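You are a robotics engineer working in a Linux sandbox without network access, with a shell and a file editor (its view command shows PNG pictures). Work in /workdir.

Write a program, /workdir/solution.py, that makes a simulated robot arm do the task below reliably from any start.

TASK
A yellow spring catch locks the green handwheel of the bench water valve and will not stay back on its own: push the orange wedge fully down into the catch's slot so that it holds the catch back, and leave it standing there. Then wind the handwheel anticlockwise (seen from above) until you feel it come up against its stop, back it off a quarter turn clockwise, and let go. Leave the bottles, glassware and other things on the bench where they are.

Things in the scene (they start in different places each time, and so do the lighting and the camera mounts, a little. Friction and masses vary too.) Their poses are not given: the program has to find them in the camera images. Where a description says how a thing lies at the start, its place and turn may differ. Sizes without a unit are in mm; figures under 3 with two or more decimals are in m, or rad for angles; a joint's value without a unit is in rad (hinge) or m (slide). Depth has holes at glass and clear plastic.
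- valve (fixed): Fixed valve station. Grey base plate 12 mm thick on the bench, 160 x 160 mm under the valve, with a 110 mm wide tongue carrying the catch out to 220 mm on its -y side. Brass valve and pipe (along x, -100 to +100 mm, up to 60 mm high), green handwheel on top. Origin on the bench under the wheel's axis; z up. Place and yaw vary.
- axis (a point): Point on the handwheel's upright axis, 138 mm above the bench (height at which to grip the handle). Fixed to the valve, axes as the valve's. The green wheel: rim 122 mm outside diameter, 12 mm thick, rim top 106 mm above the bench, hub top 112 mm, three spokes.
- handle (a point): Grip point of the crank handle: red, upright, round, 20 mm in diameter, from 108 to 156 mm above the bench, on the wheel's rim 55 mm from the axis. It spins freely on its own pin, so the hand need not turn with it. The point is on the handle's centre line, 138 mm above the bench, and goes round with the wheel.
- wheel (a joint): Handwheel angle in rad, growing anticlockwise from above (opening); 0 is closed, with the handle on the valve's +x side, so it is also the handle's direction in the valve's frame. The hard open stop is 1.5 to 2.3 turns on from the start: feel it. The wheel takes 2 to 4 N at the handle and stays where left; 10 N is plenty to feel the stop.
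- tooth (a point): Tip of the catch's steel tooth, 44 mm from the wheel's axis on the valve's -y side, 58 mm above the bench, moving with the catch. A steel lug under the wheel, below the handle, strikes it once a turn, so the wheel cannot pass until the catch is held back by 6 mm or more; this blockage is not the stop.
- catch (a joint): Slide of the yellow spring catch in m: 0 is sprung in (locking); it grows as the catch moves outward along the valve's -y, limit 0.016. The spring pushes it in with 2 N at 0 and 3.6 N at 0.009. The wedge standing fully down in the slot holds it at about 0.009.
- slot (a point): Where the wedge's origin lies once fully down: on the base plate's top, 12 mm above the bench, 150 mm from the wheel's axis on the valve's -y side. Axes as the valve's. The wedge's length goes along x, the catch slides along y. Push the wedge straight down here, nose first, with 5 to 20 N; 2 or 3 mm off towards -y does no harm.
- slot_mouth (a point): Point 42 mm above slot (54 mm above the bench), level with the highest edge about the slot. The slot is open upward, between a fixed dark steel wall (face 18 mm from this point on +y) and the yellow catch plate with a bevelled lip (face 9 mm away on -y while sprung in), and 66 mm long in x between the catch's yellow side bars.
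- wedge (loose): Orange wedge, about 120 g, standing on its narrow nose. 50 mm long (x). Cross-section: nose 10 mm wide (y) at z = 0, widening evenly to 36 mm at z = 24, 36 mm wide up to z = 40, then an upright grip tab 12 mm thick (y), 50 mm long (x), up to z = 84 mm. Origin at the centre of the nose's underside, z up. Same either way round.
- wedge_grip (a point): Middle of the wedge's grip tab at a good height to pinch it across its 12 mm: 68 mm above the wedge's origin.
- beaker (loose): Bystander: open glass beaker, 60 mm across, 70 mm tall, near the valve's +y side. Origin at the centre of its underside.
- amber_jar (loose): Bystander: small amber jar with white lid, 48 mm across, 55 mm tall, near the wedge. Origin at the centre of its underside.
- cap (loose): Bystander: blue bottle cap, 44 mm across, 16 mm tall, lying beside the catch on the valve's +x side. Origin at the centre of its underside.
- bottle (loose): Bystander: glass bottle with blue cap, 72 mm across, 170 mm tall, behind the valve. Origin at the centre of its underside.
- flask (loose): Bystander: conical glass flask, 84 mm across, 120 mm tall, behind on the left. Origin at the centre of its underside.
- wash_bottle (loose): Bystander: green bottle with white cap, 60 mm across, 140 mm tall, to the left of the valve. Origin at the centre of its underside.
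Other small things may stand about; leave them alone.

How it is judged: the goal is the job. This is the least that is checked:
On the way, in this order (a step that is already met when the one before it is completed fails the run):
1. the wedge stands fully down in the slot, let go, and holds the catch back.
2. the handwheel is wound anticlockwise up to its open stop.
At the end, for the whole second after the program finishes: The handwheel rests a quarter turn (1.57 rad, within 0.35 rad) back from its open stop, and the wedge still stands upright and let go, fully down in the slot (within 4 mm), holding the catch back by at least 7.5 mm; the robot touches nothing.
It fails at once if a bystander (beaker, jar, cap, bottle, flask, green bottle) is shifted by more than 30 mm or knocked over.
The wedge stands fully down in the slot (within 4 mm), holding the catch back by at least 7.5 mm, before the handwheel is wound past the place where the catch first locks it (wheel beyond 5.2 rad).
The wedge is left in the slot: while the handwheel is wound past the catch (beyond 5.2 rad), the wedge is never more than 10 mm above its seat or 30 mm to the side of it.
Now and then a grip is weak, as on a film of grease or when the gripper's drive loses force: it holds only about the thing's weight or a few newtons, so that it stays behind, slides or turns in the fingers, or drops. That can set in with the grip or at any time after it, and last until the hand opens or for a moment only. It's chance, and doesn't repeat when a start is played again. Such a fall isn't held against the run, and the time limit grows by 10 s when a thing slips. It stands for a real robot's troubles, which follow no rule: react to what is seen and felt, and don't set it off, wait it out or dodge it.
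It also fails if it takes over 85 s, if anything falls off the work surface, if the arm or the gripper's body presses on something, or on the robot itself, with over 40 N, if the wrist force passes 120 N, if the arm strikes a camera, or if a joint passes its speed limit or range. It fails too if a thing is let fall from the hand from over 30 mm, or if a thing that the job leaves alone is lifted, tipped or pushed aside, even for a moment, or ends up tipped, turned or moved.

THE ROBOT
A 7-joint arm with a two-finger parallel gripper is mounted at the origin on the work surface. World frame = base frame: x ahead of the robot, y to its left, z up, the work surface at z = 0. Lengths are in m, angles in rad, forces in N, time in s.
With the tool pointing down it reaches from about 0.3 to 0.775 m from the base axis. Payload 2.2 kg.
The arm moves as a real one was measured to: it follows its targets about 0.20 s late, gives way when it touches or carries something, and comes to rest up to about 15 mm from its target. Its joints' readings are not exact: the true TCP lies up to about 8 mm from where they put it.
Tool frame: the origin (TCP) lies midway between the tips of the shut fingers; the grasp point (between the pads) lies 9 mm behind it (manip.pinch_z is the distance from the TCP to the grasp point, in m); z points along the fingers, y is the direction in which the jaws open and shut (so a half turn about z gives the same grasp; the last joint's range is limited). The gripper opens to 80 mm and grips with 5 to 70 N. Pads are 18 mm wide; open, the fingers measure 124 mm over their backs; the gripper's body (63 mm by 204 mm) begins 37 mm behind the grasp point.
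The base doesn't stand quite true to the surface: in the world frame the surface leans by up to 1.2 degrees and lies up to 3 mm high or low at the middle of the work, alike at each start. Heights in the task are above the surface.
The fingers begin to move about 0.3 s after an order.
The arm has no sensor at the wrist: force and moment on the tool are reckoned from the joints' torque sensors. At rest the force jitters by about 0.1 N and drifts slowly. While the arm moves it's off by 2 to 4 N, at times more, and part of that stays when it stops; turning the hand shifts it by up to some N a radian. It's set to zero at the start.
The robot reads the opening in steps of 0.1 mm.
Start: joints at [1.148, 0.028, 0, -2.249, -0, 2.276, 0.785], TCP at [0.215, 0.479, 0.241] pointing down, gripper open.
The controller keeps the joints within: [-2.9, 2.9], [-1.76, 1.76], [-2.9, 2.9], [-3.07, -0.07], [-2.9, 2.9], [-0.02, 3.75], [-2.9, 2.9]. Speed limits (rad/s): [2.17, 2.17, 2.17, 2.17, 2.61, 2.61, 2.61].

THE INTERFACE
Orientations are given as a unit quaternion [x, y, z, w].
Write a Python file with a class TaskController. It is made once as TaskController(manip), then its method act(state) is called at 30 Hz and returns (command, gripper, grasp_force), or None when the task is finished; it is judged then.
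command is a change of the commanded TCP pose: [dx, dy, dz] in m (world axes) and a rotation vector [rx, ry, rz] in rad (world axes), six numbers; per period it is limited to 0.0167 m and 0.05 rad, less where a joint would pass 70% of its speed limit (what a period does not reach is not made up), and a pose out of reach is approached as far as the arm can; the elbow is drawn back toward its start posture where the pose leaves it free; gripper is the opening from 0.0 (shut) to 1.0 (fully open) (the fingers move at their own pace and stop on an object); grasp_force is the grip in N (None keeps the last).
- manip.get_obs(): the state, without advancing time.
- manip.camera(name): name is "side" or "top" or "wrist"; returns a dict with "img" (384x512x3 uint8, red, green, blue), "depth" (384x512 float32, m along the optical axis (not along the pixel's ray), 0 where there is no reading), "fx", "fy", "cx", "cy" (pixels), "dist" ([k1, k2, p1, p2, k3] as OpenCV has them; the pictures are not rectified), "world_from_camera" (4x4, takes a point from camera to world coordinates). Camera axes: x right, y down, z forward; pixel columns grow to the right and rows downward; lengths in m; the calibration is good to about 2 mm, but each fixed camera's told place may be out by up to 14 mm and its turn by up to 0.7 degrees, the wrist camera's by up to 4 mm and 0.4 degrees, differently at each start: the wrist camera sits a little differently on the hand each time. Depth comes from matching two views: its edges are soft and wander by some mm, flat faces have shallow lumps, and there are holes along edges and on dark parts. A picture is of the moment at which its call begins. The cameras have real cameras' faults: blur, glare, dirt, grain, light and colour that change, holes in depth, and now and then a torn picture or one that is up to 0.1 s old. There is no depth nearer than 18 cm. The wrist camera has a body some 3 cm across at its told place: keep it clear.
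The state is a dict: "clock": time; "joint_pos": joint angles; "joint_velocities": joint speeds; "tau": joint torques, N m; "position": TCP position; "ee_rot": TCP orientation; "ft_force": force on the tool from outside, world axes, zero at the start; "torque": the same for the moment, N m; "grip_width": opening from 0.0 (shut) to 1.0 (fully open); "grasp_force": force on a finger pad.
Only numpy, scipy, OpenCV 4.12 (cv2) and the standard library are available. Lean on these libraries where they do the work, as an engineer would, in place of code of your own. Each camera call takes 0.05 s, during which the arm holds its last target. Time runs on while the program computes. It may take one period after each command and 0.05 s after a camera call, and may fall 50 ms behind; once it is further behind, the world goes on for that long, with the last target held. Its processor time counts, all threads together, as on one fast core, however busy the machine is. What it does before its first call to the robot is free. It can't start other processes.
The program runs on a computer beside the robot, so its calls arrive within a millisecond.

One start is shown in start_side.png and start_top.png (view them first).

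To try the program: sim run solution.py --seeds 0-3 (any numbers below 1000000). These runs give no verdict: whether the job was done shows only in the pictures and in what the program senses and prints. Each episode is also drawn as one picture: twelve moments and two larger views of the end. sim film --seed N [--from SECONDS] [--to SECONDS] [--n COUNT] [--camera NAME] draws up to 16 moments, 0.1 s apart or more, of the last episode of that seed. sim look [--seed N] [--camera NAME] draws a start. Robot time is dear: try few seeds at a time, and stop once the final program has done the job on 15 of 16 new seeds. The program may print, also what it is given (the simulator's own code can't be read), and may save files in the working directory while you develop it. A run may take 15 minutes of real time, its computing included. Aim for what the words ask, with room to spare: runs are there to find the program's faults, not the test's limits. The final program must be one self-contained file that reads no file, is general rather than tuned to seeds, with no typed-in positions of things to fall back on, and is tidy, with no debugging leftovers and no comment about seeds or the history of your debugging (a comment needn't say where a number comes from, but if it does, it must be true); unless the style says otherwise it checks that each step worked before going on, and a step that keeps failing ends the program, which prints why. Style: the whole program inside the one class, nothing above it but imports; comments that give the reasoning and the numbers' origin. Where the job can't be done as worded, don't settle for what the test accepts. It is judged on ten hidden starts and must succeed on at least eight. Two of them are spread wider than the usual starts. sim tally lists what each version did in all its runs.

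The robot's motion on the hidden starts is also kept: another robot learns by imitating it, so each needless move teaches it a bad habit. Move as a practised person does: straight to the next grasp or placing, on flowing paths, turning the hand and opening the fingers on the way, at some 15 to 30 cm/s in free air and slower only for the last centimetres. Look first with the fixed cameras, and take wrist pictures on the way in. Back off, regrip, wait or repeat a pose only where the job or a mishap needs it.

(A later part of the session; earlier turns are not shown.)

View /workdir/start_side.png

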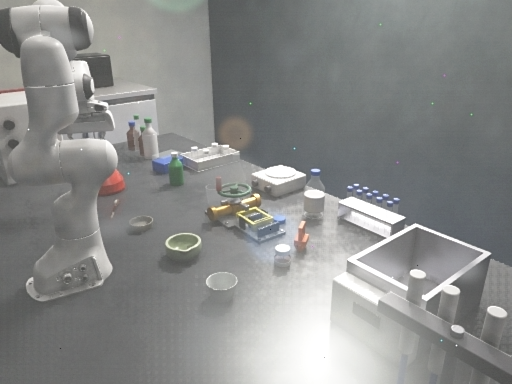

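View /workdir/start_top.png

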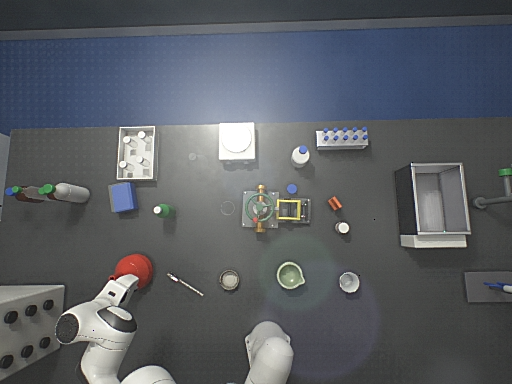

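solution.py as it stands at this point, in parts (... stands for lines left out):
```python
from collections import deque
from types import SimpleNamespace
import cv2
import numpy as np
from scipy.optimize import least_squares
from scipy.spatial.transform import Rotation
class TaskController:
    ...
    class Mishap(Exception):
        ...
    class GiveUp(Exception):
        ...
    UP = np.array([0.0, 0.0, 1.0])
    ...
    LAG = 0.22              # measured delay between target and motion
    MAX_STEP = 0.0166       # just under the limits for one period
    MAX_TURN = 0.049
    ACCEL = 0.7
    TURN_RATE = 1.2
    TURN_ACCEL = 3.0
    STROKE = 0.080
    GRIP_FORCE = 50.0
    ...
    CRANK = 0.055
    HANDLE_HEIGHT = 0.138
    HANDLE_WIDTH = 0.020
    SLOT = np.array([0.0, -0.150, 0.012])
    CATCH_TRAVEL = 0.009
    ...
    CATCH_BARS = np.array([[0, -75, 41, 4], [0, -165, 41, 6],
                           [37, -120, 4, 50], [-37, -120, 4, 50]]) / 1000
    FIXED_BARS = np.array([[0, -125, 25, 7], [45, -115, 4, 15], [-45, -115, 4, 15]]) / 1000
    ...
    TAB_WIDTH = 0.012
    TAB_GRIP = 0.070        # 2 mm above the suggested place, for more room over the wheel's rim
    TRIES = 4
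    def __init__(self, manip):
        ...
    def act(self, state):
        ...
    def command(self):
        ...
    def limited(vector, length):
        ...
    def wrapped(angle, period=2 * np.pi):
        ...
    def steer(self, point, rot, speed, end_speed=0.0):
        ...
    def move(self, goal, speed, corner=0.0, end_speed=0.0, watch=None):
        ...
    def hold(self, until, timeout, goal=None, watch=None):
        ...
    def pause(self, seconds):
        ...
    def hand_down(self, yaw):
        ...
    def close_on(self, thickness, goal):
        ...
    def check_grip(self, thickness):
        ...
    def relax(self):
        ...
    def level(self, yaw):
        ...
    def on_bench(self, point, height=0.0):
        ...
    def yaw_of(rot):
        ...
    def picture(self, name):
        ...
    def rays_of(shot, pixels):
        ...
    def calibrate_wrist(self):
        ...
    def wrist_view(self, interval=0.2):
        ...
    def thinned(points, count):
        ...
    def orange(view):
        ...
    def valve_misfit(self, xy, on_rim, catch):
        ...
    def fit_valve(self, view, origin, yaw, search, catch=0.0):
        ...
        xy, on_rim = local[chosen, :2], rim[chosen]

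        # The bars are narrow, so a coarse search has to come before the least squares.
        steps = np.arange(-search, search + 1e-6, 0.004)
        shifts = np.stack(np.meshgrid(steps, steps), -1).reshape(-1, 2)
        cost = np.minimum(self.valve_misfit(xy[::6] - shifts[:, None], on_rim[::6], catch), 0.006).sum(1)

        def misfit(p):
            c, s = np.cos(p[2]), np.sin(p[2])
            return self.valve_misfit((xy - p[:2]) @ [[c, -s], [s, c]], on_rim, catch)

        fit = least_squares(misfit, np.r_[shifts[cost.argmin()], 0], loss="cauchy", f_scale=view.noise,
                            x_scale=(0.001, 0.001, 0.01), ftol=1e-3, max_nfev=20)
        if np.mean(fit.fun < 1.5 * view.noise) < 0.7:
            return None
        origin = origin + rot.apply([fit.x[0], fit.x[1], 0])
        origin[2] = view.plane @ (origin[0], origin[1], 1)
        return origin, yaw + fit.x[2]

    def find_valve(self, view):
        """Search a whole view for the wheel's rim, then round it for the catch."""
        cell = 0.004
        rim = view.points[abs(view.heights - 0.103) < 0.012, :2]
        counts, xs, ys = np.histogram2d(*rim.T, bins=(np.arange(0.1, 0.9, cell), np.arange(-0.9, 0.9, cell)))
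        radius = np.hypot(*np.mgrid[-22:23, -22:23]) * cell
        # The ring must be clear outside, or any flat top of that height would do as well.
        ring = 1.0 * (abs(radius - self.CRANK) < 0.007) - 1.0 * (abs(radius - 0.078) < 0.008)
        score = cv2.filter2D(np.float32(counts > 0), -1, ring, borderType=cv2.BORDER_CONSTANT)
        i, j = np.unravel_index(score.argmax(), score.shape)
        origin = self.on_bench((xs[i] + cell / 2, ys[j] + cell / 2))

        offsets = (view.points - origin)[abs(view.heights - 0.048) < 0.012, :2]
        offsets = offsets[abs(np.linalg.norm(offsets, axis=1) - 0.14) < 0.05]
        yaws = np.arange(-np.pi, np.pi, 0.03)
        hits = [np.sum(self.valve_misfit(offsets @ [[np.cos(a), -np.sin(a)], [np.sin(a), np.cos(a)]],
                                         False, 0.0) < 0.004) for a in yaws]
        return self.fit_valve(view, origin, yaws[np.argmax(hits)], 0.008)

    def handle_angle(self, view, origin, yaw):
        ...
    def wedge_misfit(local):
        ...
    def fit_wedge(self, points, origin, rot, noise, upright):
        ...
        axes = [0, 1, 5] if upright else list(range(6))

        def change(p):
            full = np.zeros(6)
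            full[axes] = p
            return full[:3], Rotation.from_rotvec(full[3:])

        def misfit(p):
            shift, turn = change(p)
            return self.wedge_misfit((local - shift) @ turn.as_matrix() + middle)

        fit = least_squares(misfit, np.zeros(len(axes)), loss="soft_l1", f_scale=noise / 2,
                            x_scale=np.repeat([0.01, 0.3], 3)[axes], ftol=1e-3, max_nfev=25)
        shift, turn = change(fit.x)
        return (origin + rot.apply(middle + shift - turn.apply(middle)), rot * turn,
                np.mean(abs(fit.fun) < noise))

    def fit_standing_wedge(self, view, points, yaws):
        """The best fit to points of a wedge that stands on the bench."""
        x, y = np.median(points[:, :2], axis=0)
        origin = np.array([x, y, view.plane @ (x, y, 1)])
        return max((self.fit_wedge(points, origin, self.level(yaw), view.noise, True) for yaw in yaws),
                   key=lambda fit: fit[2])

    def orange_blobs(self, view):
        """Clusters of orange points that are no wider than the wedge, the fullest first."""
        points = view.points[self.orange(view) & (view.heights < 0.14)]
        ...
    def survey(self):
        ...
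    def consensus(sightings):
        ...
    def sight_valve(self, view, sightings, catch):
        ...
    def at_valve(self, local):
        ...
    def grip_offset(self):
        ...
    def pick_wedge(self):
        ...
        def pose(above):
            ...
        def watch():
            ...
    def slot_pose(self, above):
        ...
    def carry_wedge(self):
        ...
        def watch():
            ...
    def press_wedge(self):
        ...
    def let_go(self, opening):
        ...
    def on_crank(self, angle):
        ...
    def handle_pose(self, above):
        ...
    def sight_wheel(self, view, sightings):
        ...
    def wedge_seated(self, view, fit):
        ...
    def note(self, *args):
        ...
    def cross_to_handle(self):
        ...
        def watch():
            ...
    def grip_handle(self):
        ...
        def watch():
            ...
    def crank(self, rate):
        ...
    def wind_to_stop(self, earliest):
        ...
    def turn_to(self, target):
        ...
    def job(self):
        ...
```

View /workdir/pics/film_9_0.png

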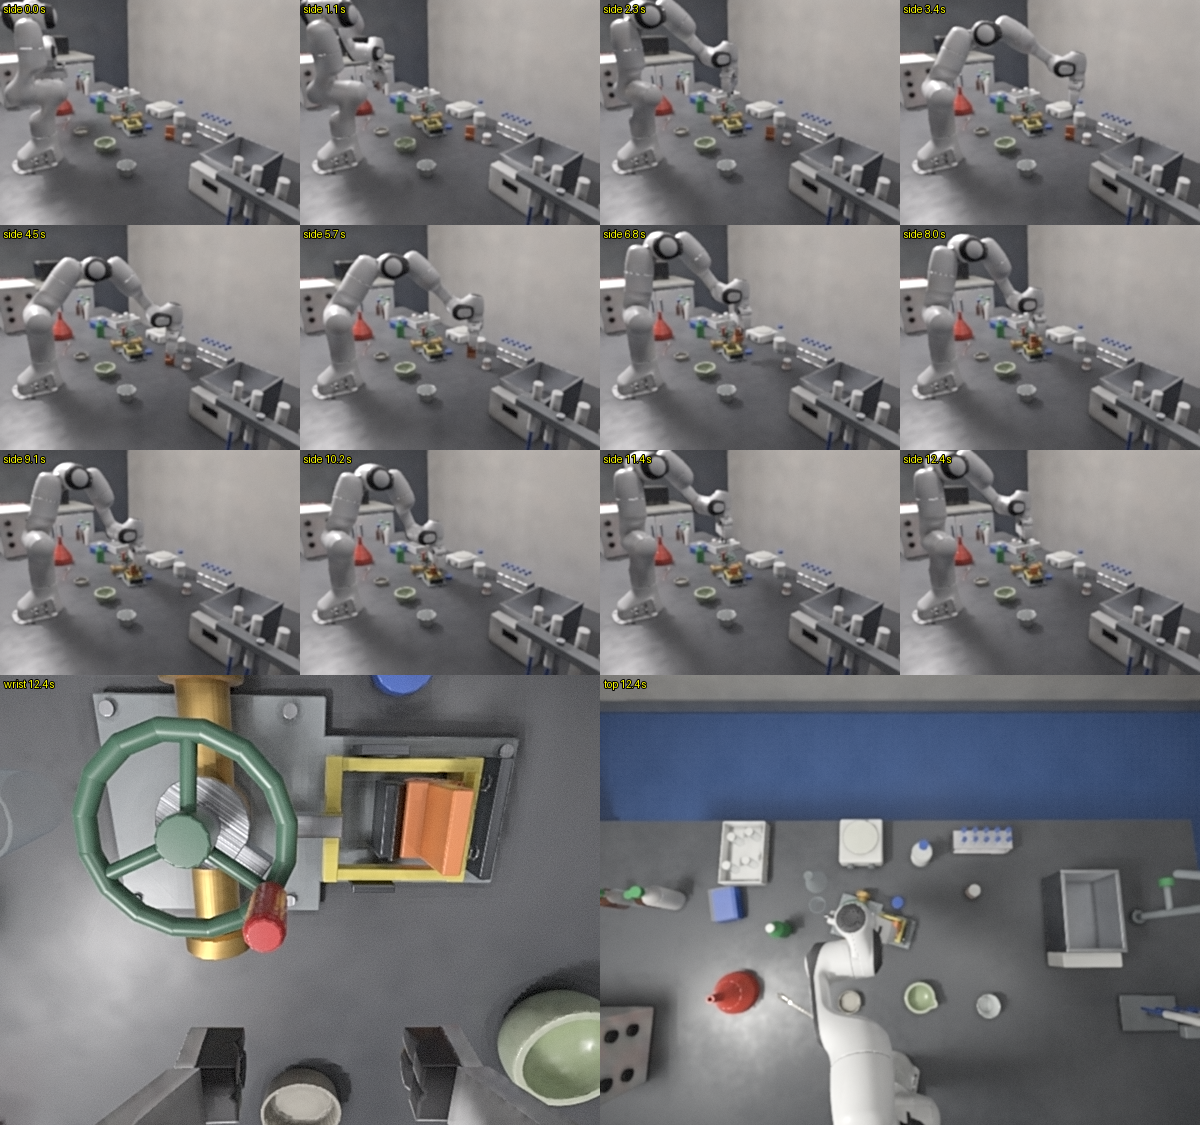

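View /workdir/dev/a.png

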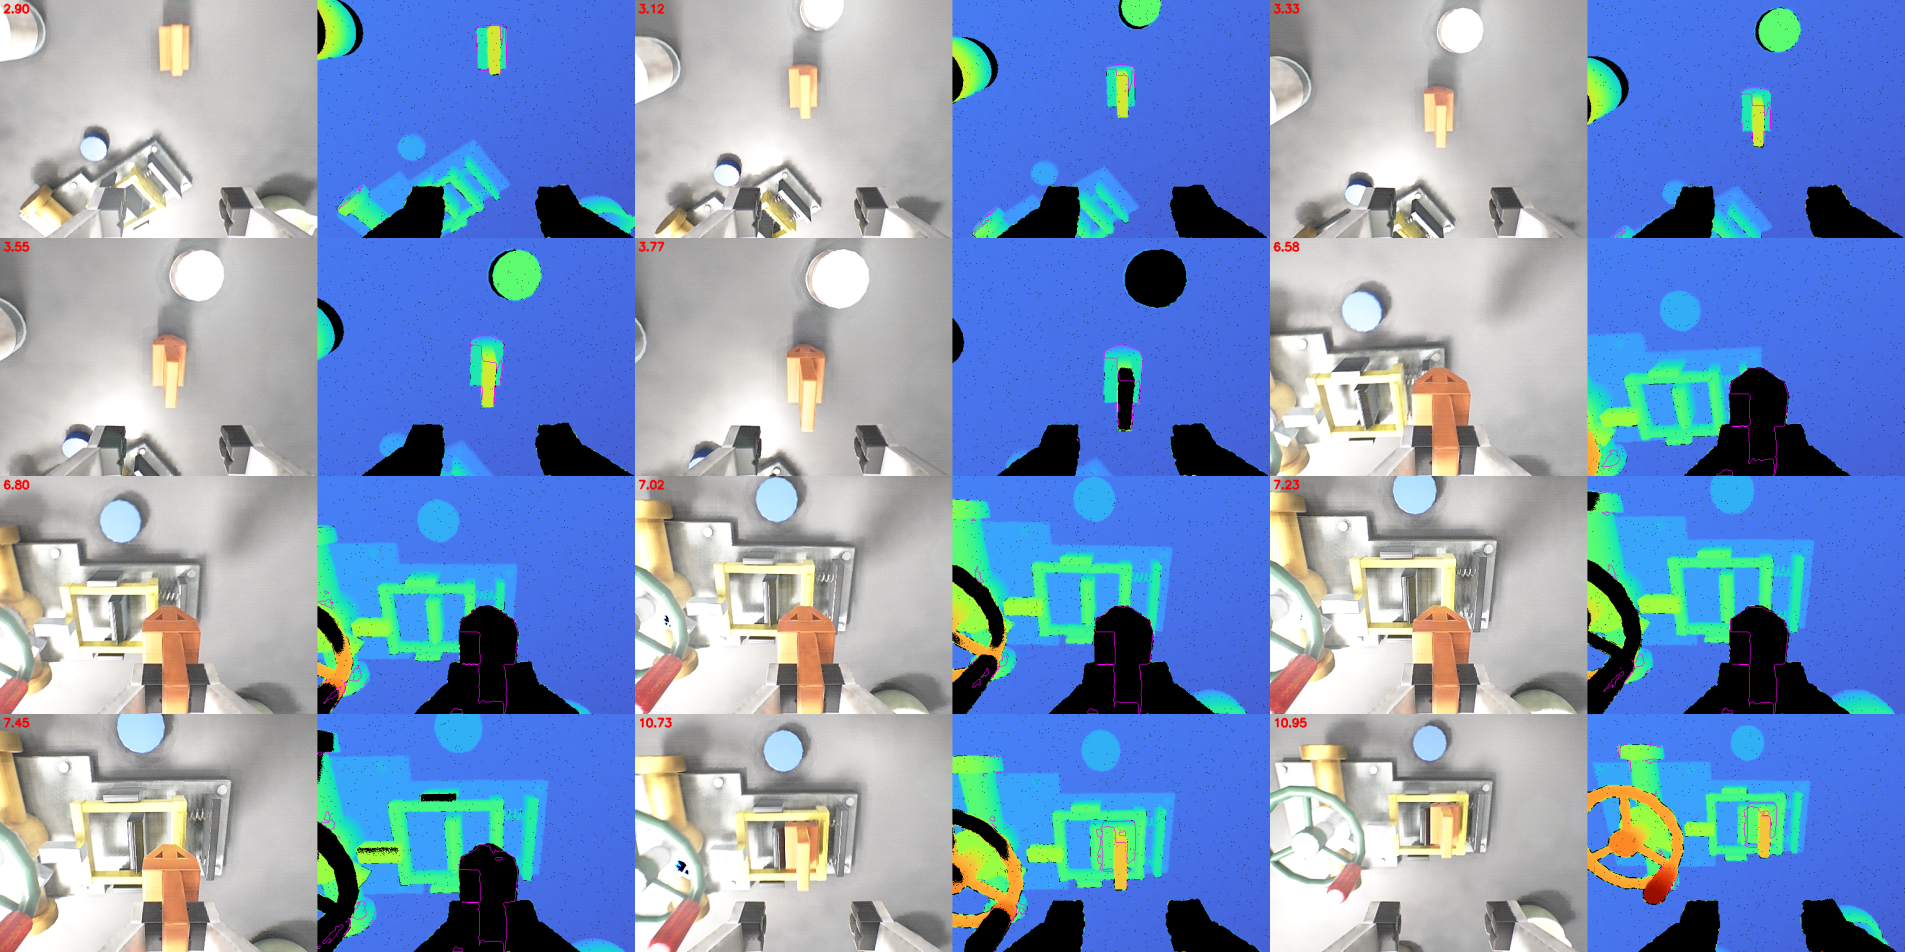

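```bash
cd /workdir; cat > dev/fric.py <<'E'
import pickle,numpy as np,sys
from scipy.spatial.transform import Rotation as R
from scipy.optimize import least_squares
np.set_printoptions(precision=4,suppress=True,linewidth=200)
DH=[(0,.333,0),(0,0,-1),(0,.316,1),(.0825,0,1),(-.0825,.384,-1),(0,0,1),(.088,0,1)]
def fk(q,L=.2192):
    T=np.eye(4);ax=[];o=[]
    for (a,d,al),t in zip(DH,q):
        al*=np.pi/2;c,s,ca,sa=np.cos(t),np.sin(t),np.cos(al),np.sin(al)
        T=T@[[c,-s,0,a],[s*ca,c*ca,-sa,-sa*d],[s*sa,c*sa,ca,ca*d],[0,0,0,1]];ax.append(T[:3,2]);o.append(T[:3,3])
    p=T[:3,3]+L*T[:3,2];ax=np.array(ax)
    return p,R.from_matrix(T[:3,:3])*R.from_euler('z',-np.pi/4),np.r_[np.cross(ax,p-np.array(o)).T,ax.T]
log,_=pickle.load(open('dev/ex.pkl','rb'))
for st,_,_ in log[::100]:
    p,r,J=fk(st['joint_pos']);print(r.inv().apply(st['position']-p),(r.inv()*R.from_quat(st['ee_rot'])).as_rotvec(),st['joint_pos'])
t=np.array([l[0]['clock'] for l in log]);Q=np.array([l[0]['joint_pos'] for l in log]);V=np.array([l[0]['joint_velocities'] for l in log])
QC=[]
for st,c,cq in log:
    q=st['joint_pos'].copy();p0=fk(q)[0]
    for k in range(4):
        p,r,J=fk(q);e=np.r_[c-st['position']-(p-p0),(R.from_quat(cq)*r.inv()).as_rotvec()];q+=np.linalg.pinv(J)@e
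    QC.append(q)
QC=np.array(QC)
import cv2
im=np.full((7*200,1600,3),255,'u1')
for j in range(7):
    best=None
    for d in np.arange(0,.2,.01):
        e=np.interp(t-d,t,QC[:,j])-Q[:,j];m=abs(V[:,j])>.02
        if m.sum()<5: continue
        acc=np.gradient(np.convolve(V[:,j],np.ones(3)/3,'same'),t)
        A=np.c_[V[:,j],np.sign(V[:,j]),np.ones(len(t))][m];w=np.linalg.lstsq(A,e[m],rcond=None)[0];s=np.std(A@w-e[m])
        if best is None or s<best[0]:best=(s,d,w)
    print(j+1,best)
    e=np.interp(t-.2,t,QC[:,j])-Q[:,j]
    cv2.line(im,(0,j*200+100),(1600,j*200+100),(200,200,200))
    cv2.polylines(im,[np.c_[t*95,j*200+100-e*3000].astype('i4')],0,(0,0,255));cv2.polylines(im,[np.c_[t*95,j*200+100-V[:,j]*120].astype('i4')],0,(255,0,0))
cv2.imwrite('dev/a.png',im)
E
python3 dev/fric.py
```

View /workdir/dev/a.png

```text
[-0. -0.  0.] [ 0. -0.  0.] [ 1.1479  0.0285  0.0001 -2.2489  0.      2.2762  0.7854]
[-0. -0.  0.] [ 0. -0.  0.] [ 0.2136 -0.041  -0.3204 -2.346  -0.0333  2.3037  0.9421]
[-0. -0.  0.] [ 0. -0.  0.] [-0.3792  0.5335 -0.2036 -1.6752  0.1231  2.2058  0.9427]
[-0. -0.  0.] [ 0. -0.  0.] [-0.2528  0.0798  0.128  -2.2321  0.0087  2.308   0.9995]
[-0. -0.  0.] [ 0. -0.  0.] [-0.018  -0.3582  0.027  -2.6492  0.0182  2.2821  1.0469]
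1 (np.float64(0.009434893728547436), np.float64(0.17), array([ 0.0339, -0.0061,  0.0051]))
2 (np.float64(0.0063752110275841906), np.float64(0.19), array([ 0.108 ,  0.015 , -0.0075]))
3 (np.float64(0.00992152785832342), np.float64(0.08), array([ 0.1643, -0.0059, -0.0084]))
4 (np.float64(0.00804972510788574), np.float64(0.15), array([ 0.1565,  0.0115, -0.0016]))
5 (np.float64(0.006951249458274221), np.float64(0.1), array([0.225 , 0.0102, 0.0075]))
6 (np.float64(0.008990987544794316), np.float64(0.13), array([ 0.1284,  0.0185, -0.0031]))
7 (np.float64(0.008323624269733645), np.float64(0.15), array([ 0.0867,  0.0168, -0.0049]))
```

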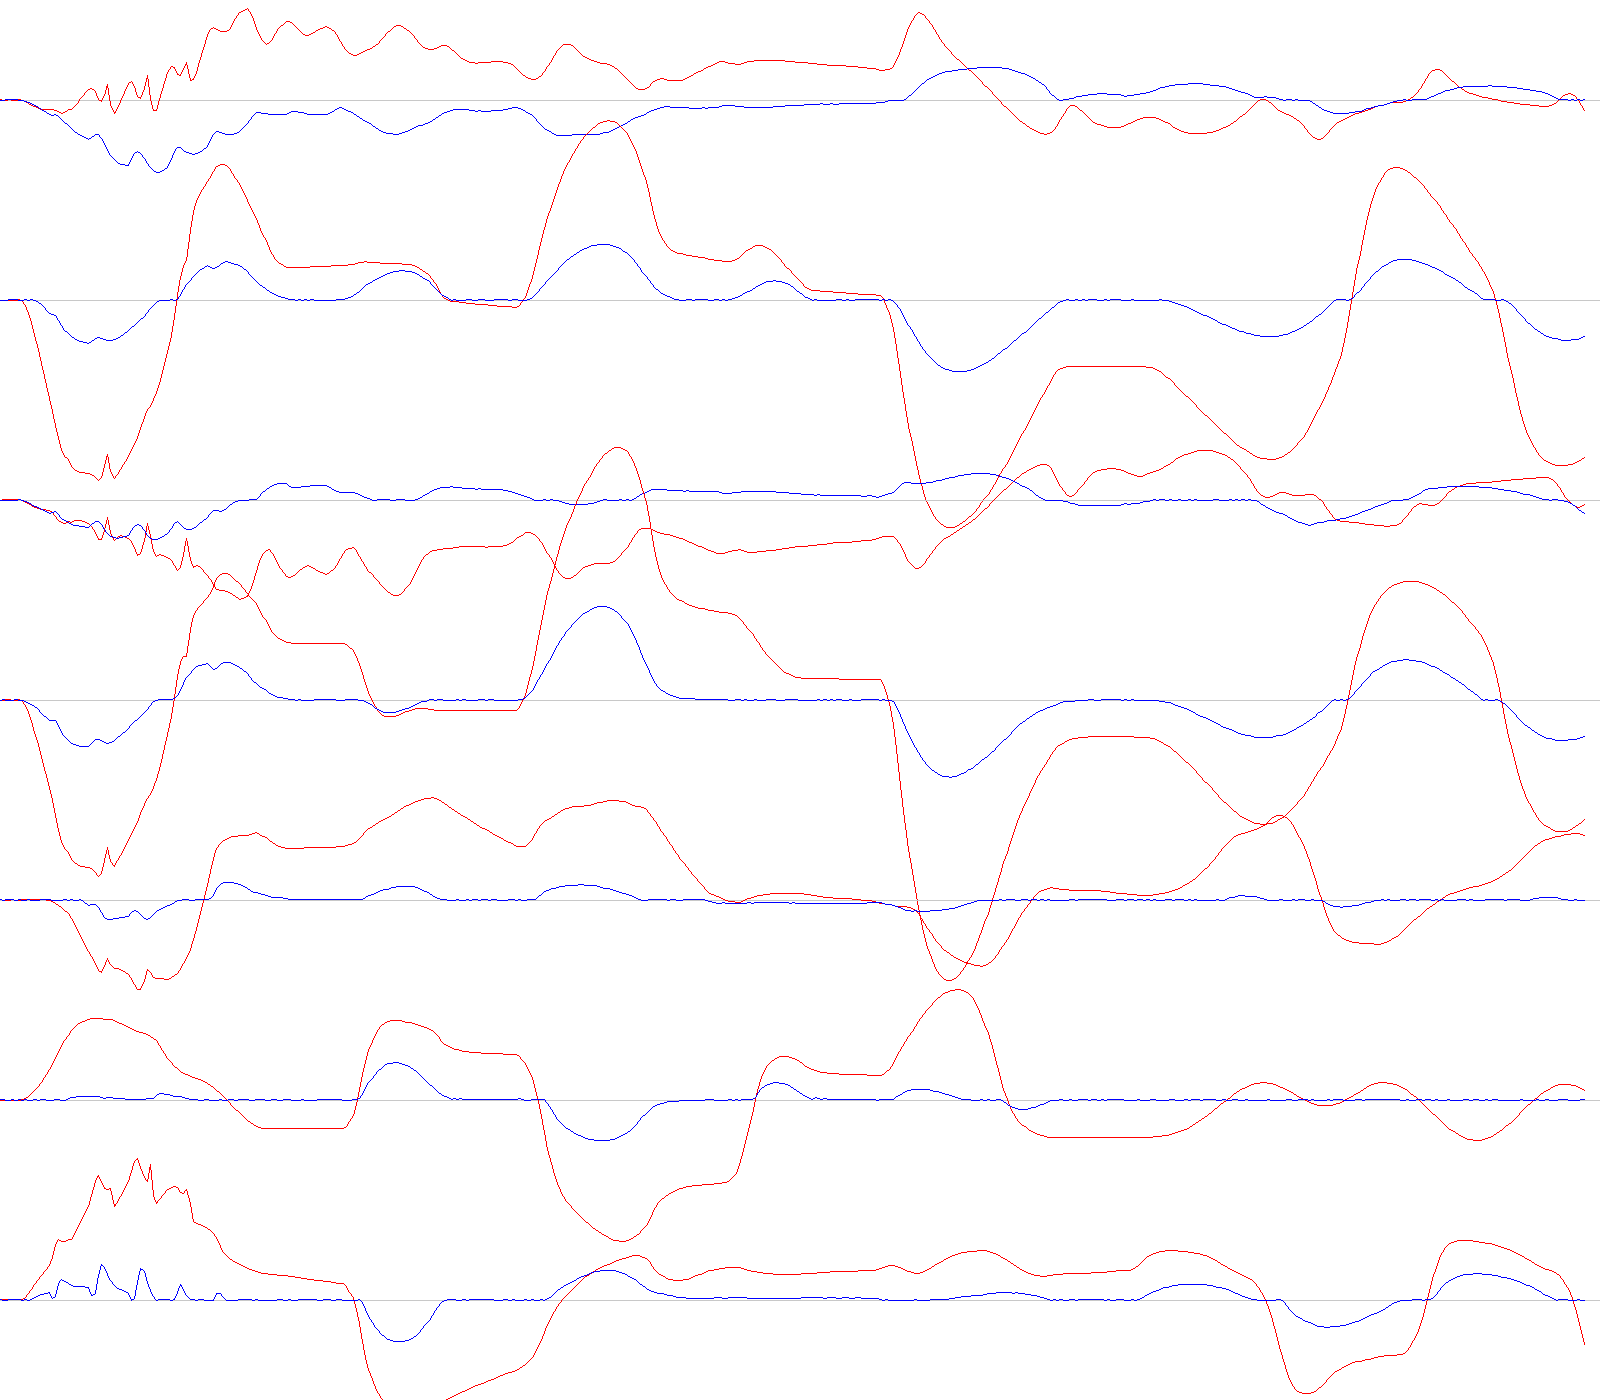

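```bash
cd /workdir; python3 - <<'E'
s=open('solution.py').read()
a=s.index("        def misfit(p):\n            c, s = np.cos"); b=s.index('    def find_valve')
s=s[:a]+'''        def misfit(p):
            c, s = np.cos(p[2]), np.sin(p[2])
            return self.valve_misfit((xy - pivot - p[:2]) @ [[c, -s], [s, c]] + pivot, on_rim, catch)

        pivot = xy.mean(0)      # turning about the points' middle keeps yaw and place apart
        fit = least_squares(misfit, np.r_[shifts[cost.argmin()], 0], loss="cauchy", f_scale=view.noise,
                            x_scale=(0.005, 0.005, 0.08), ftol=1e-5, max_nfev=30)
        if np.mean(fit.fun < 0.002 + view.noise) < 0.7:
            return None
        yaw += fit.x[2]
        origin = origin + rot.apply(np.r_[pivot + fit.x[:2], 0]) - self.level(yaw).apply(np.r_[pivot, 0])
        origin[2] = view.plane @ (origin[0], origin[1], 1)
        return origin, yaw

'''+s[b:]
open('solution.py','w').write(s)
E
cat > dev/off2.py <<'E'
import sys,pickle,time; sys.path[:0]=['.','dev']
import solution
from solution import *
np.set_printoptions(precision=4,suppress=True,linewidth=200)
class M:
    pinch_z=.0088
    def camera(s,n): return s.c
def view(c,st,shot,n='wrist'):
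    c.manip.c=shot;c.now=0;c.tcp=st['position'];c.tcp_rot=Rotation.from_quat(st['ee_rot']);return c.picture(n)
if __name__=='__main__':
  ls=solution.least_squares
  def spy(*a,**k):
    r=ls(*a,**k);spy.i=(r.nfev,r.status,round(r.cost*1e6),np.mean(r.fun<.004).round(2));return r
  solution.least_squares=spy
  c=TaskController(M());c.bench=np.array([.01,.005,.003])
  P=[(st,s,0) for t,st,s in pickle.load(open('dev/ex.pkl','rb'))[1][3:]]+[(st,s,.009*(st['clock']>9)) for n,st,s,w in pickle.load(open('dev/r0.pkl','rb'))['pics'] if st['clock']>5]
  for st,s,k in P:
    t=time.process_time();v=view(c,st,s);t1=time.process_time()
    for y in (-.31,-.22):
      r=c.fit_valve(v,np.array([.5557,.1389,.0123]),y,.032,k)
      if r: print('%.2f'%st['clock'],r[0],'%.3f'%r[1],r[0]+c.level(r[1]).apply(c.SLOT),spy.i,'%.3f %.3f'%(t1-t,time.process_time()-t1))
      else: print(st['clock'],None)
E
OMP_NUM_THREADS=1 OPENBLAS_NUM_THREADS=1 python3 dev/off2.py
```

```text
1.68 [0.5555 0.1432 0.011 ] -0.273 [ 0.5149 -0.0013  0.0219] (5, 2, 135, np.float64(0.98)) 0.017 0.041
1.68 [0.5554 0.1431 0.011 ] -0.272 [ 0.515  -0.0015  0.0219] (5, 2, 143, np.float64(0.98)) 0.017 0.076
2.10 [0.5548 0.1382 0.0105] -0.281 [ 0.5131 -0.006   0.0213] (5, 2, 738, np.float64(0.89)) 0.011 0.041
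2.10 [0.5548 0.1382 0.0105] -0.281 [ 0.5131 -0.006   0.0213] (5, 2, 738, np.float64(0.89)) 0.011 0.078
2.52 [0.5509 0.1359 0.0092] -0.262 [ 0.512  -0.009   0.0201] (5, 2, 940, np.float64(0.86)) 0.010 0.041
2.52 [0.5509 0.1359 0.0092] -0.262 [ 0.512  -0.009   0.0201] (5, 2, 940, np.float64(0.86)) 0.010 0.081
2.93 [0.5517 0.1344 0.0088] -0.270 [ 0.5115 -0.0102  0.0196] (6, 2, 737, np.float64(0.88)) 0.012 0.042
2.93 [0.5515 0.1344 0.0088] -0.270 [ 0.5114 -0.0102  0.0196] (5, 2, 736, np.float64(0.88)) 0.012 0.079
3.35 [0.5519 0.1342 0.0088] -0.274 [ 0.5112 -0.0102  0.0197] (5, 2, 602, np.float64(0.9)) 0.011 0.042
3.35 [0.5516 0.1343 0.0088] -0.271 [ 0.5113 -0.0103  0.0197] (6, 2, 602, np.float64(0.9)) 0.011 0.085
3.43 [0.5516 0.1342 0.0088] -0.271 [ 0.5113 -0.0104  0.0196] (8, 2, 777, np.float64(0.87)) 0.012 0.040
3.43 [0.5515 0.1342 0.0088] -0.270 [ 0.5113 -0.0104  0.0196] (9, 2, 777, np.float64(0.87)) 0.012 0.084
5.25 [0.5477 0.1337 0.0078] -0.270 [ 0.5076 -0.0109  0.0187] (5, 2, 323, np.float64(0.93)) 0.011 0.027
5.25 [0.5477 0.1337 0.0078] -0.270 [ 0.5076 -0.0109  0.0187] (8, 2, 323, np.float64(0.93)) 0.011 0.059
7.4667 None
7.4667 None
9.0833 None
9.0833 None
11.70 [0.5516 0.1349 0.009 ] -0.260 [ 0.513  -0.0101  0.0199] (7, 2, 916, np.float64(0.85)) 0.008 0.041
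11.70 [0.5516 0.1349 0.009 ] -0.260 [ 0.513  -0.0101  0.0199] (5, 2, 916, np.float64(0.85)) 0.008 0.075
6.58 [0.5493 0.1327 0.0077] -0.263 [ 0.5102 -0.0122  0.0185] (6, 2, 169, np.float64(0.98)) 0.010 0.039
6.58 [0.5493 0.1327 0.0077] -0.263 [ 0.5102 -0.0122  0.0185] (6, 2, 169, np.float64(0.98)) 0.010 0.083
6.80 [0.5526 0.1333 0.0083] -0.284 [ 0.5105 -0.0108  0.0191] (7, 2, 505, np.float64(0.91)) 0.013 0.052
6.80 [0.5526 0.1333 0.0083] -0.284 [ 0.5105 -0.0108  0.0191] (6, 2, 505, np.float64(0.91)) 0.013 0.096
7.02 [0.5563 0.1337 0.0088] -0.309 [ 0.5105 -0.0093  0.0196] (6, 2, 1184, np.float64(0.79)) 0.013 0.049
7.02 [0.5563 0.1337 0.0088] -0.309 [ 0.5106 -0.0093  0.0196] (6, 2, 1184, np.float64(0.79)) 0.013 0.086
7.23 [0.5523 0.1352 0.0088] -0.278 [ 0.511  -0.0091  0.0197] (6, 2, 417, np.float64(0.92)) 0.006 0.028
7.23 [0.5524 0.1353 0.0088] -0.279 [ 0.511  -0.0089  0.0197] (8, 2, 415, np.float64(0.92)) 0.006 0.063
7.45 [0.5506 0.1353 0.009 ] -0.265 [ 0.5112 -0.0096  0.0198] (5, 2, 413, np.float64(0.91)) 0.010 0.026
7.45 [0.5502 0.1353 0.009 ] -0.262 [ 0.5112 -0.0096  0.0198] (7, 2, 408, np.float64(0.91)) 0.010 0.058
10.73 [0.5544 0.1335 0.0086] -0.292 [ 0.5111 -0.0102  0.0195] (6, 2, 1383, np.float64(0.76)) 0.011 0.036
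10.73 [0.5543 0.1337 0.0086] -0.292 [ 0.511  -0.01    0.0195] (7, 2, 1372, np.float64(0.76)) 0.011 0.073
10.95 [0.5516 0.1338 0.0087] -0.265 [ 0.5122 -0.011   0.0196] (9, 2, 1116, np.float64(0.79)) 0.009 0.039
10.95 [0.5516 0.1339 0.0087] -0.265 [ 0.5122 -0.011   0.0196] (6, 2, 1116, np.float64(0.79)) 0.009 0.074
```

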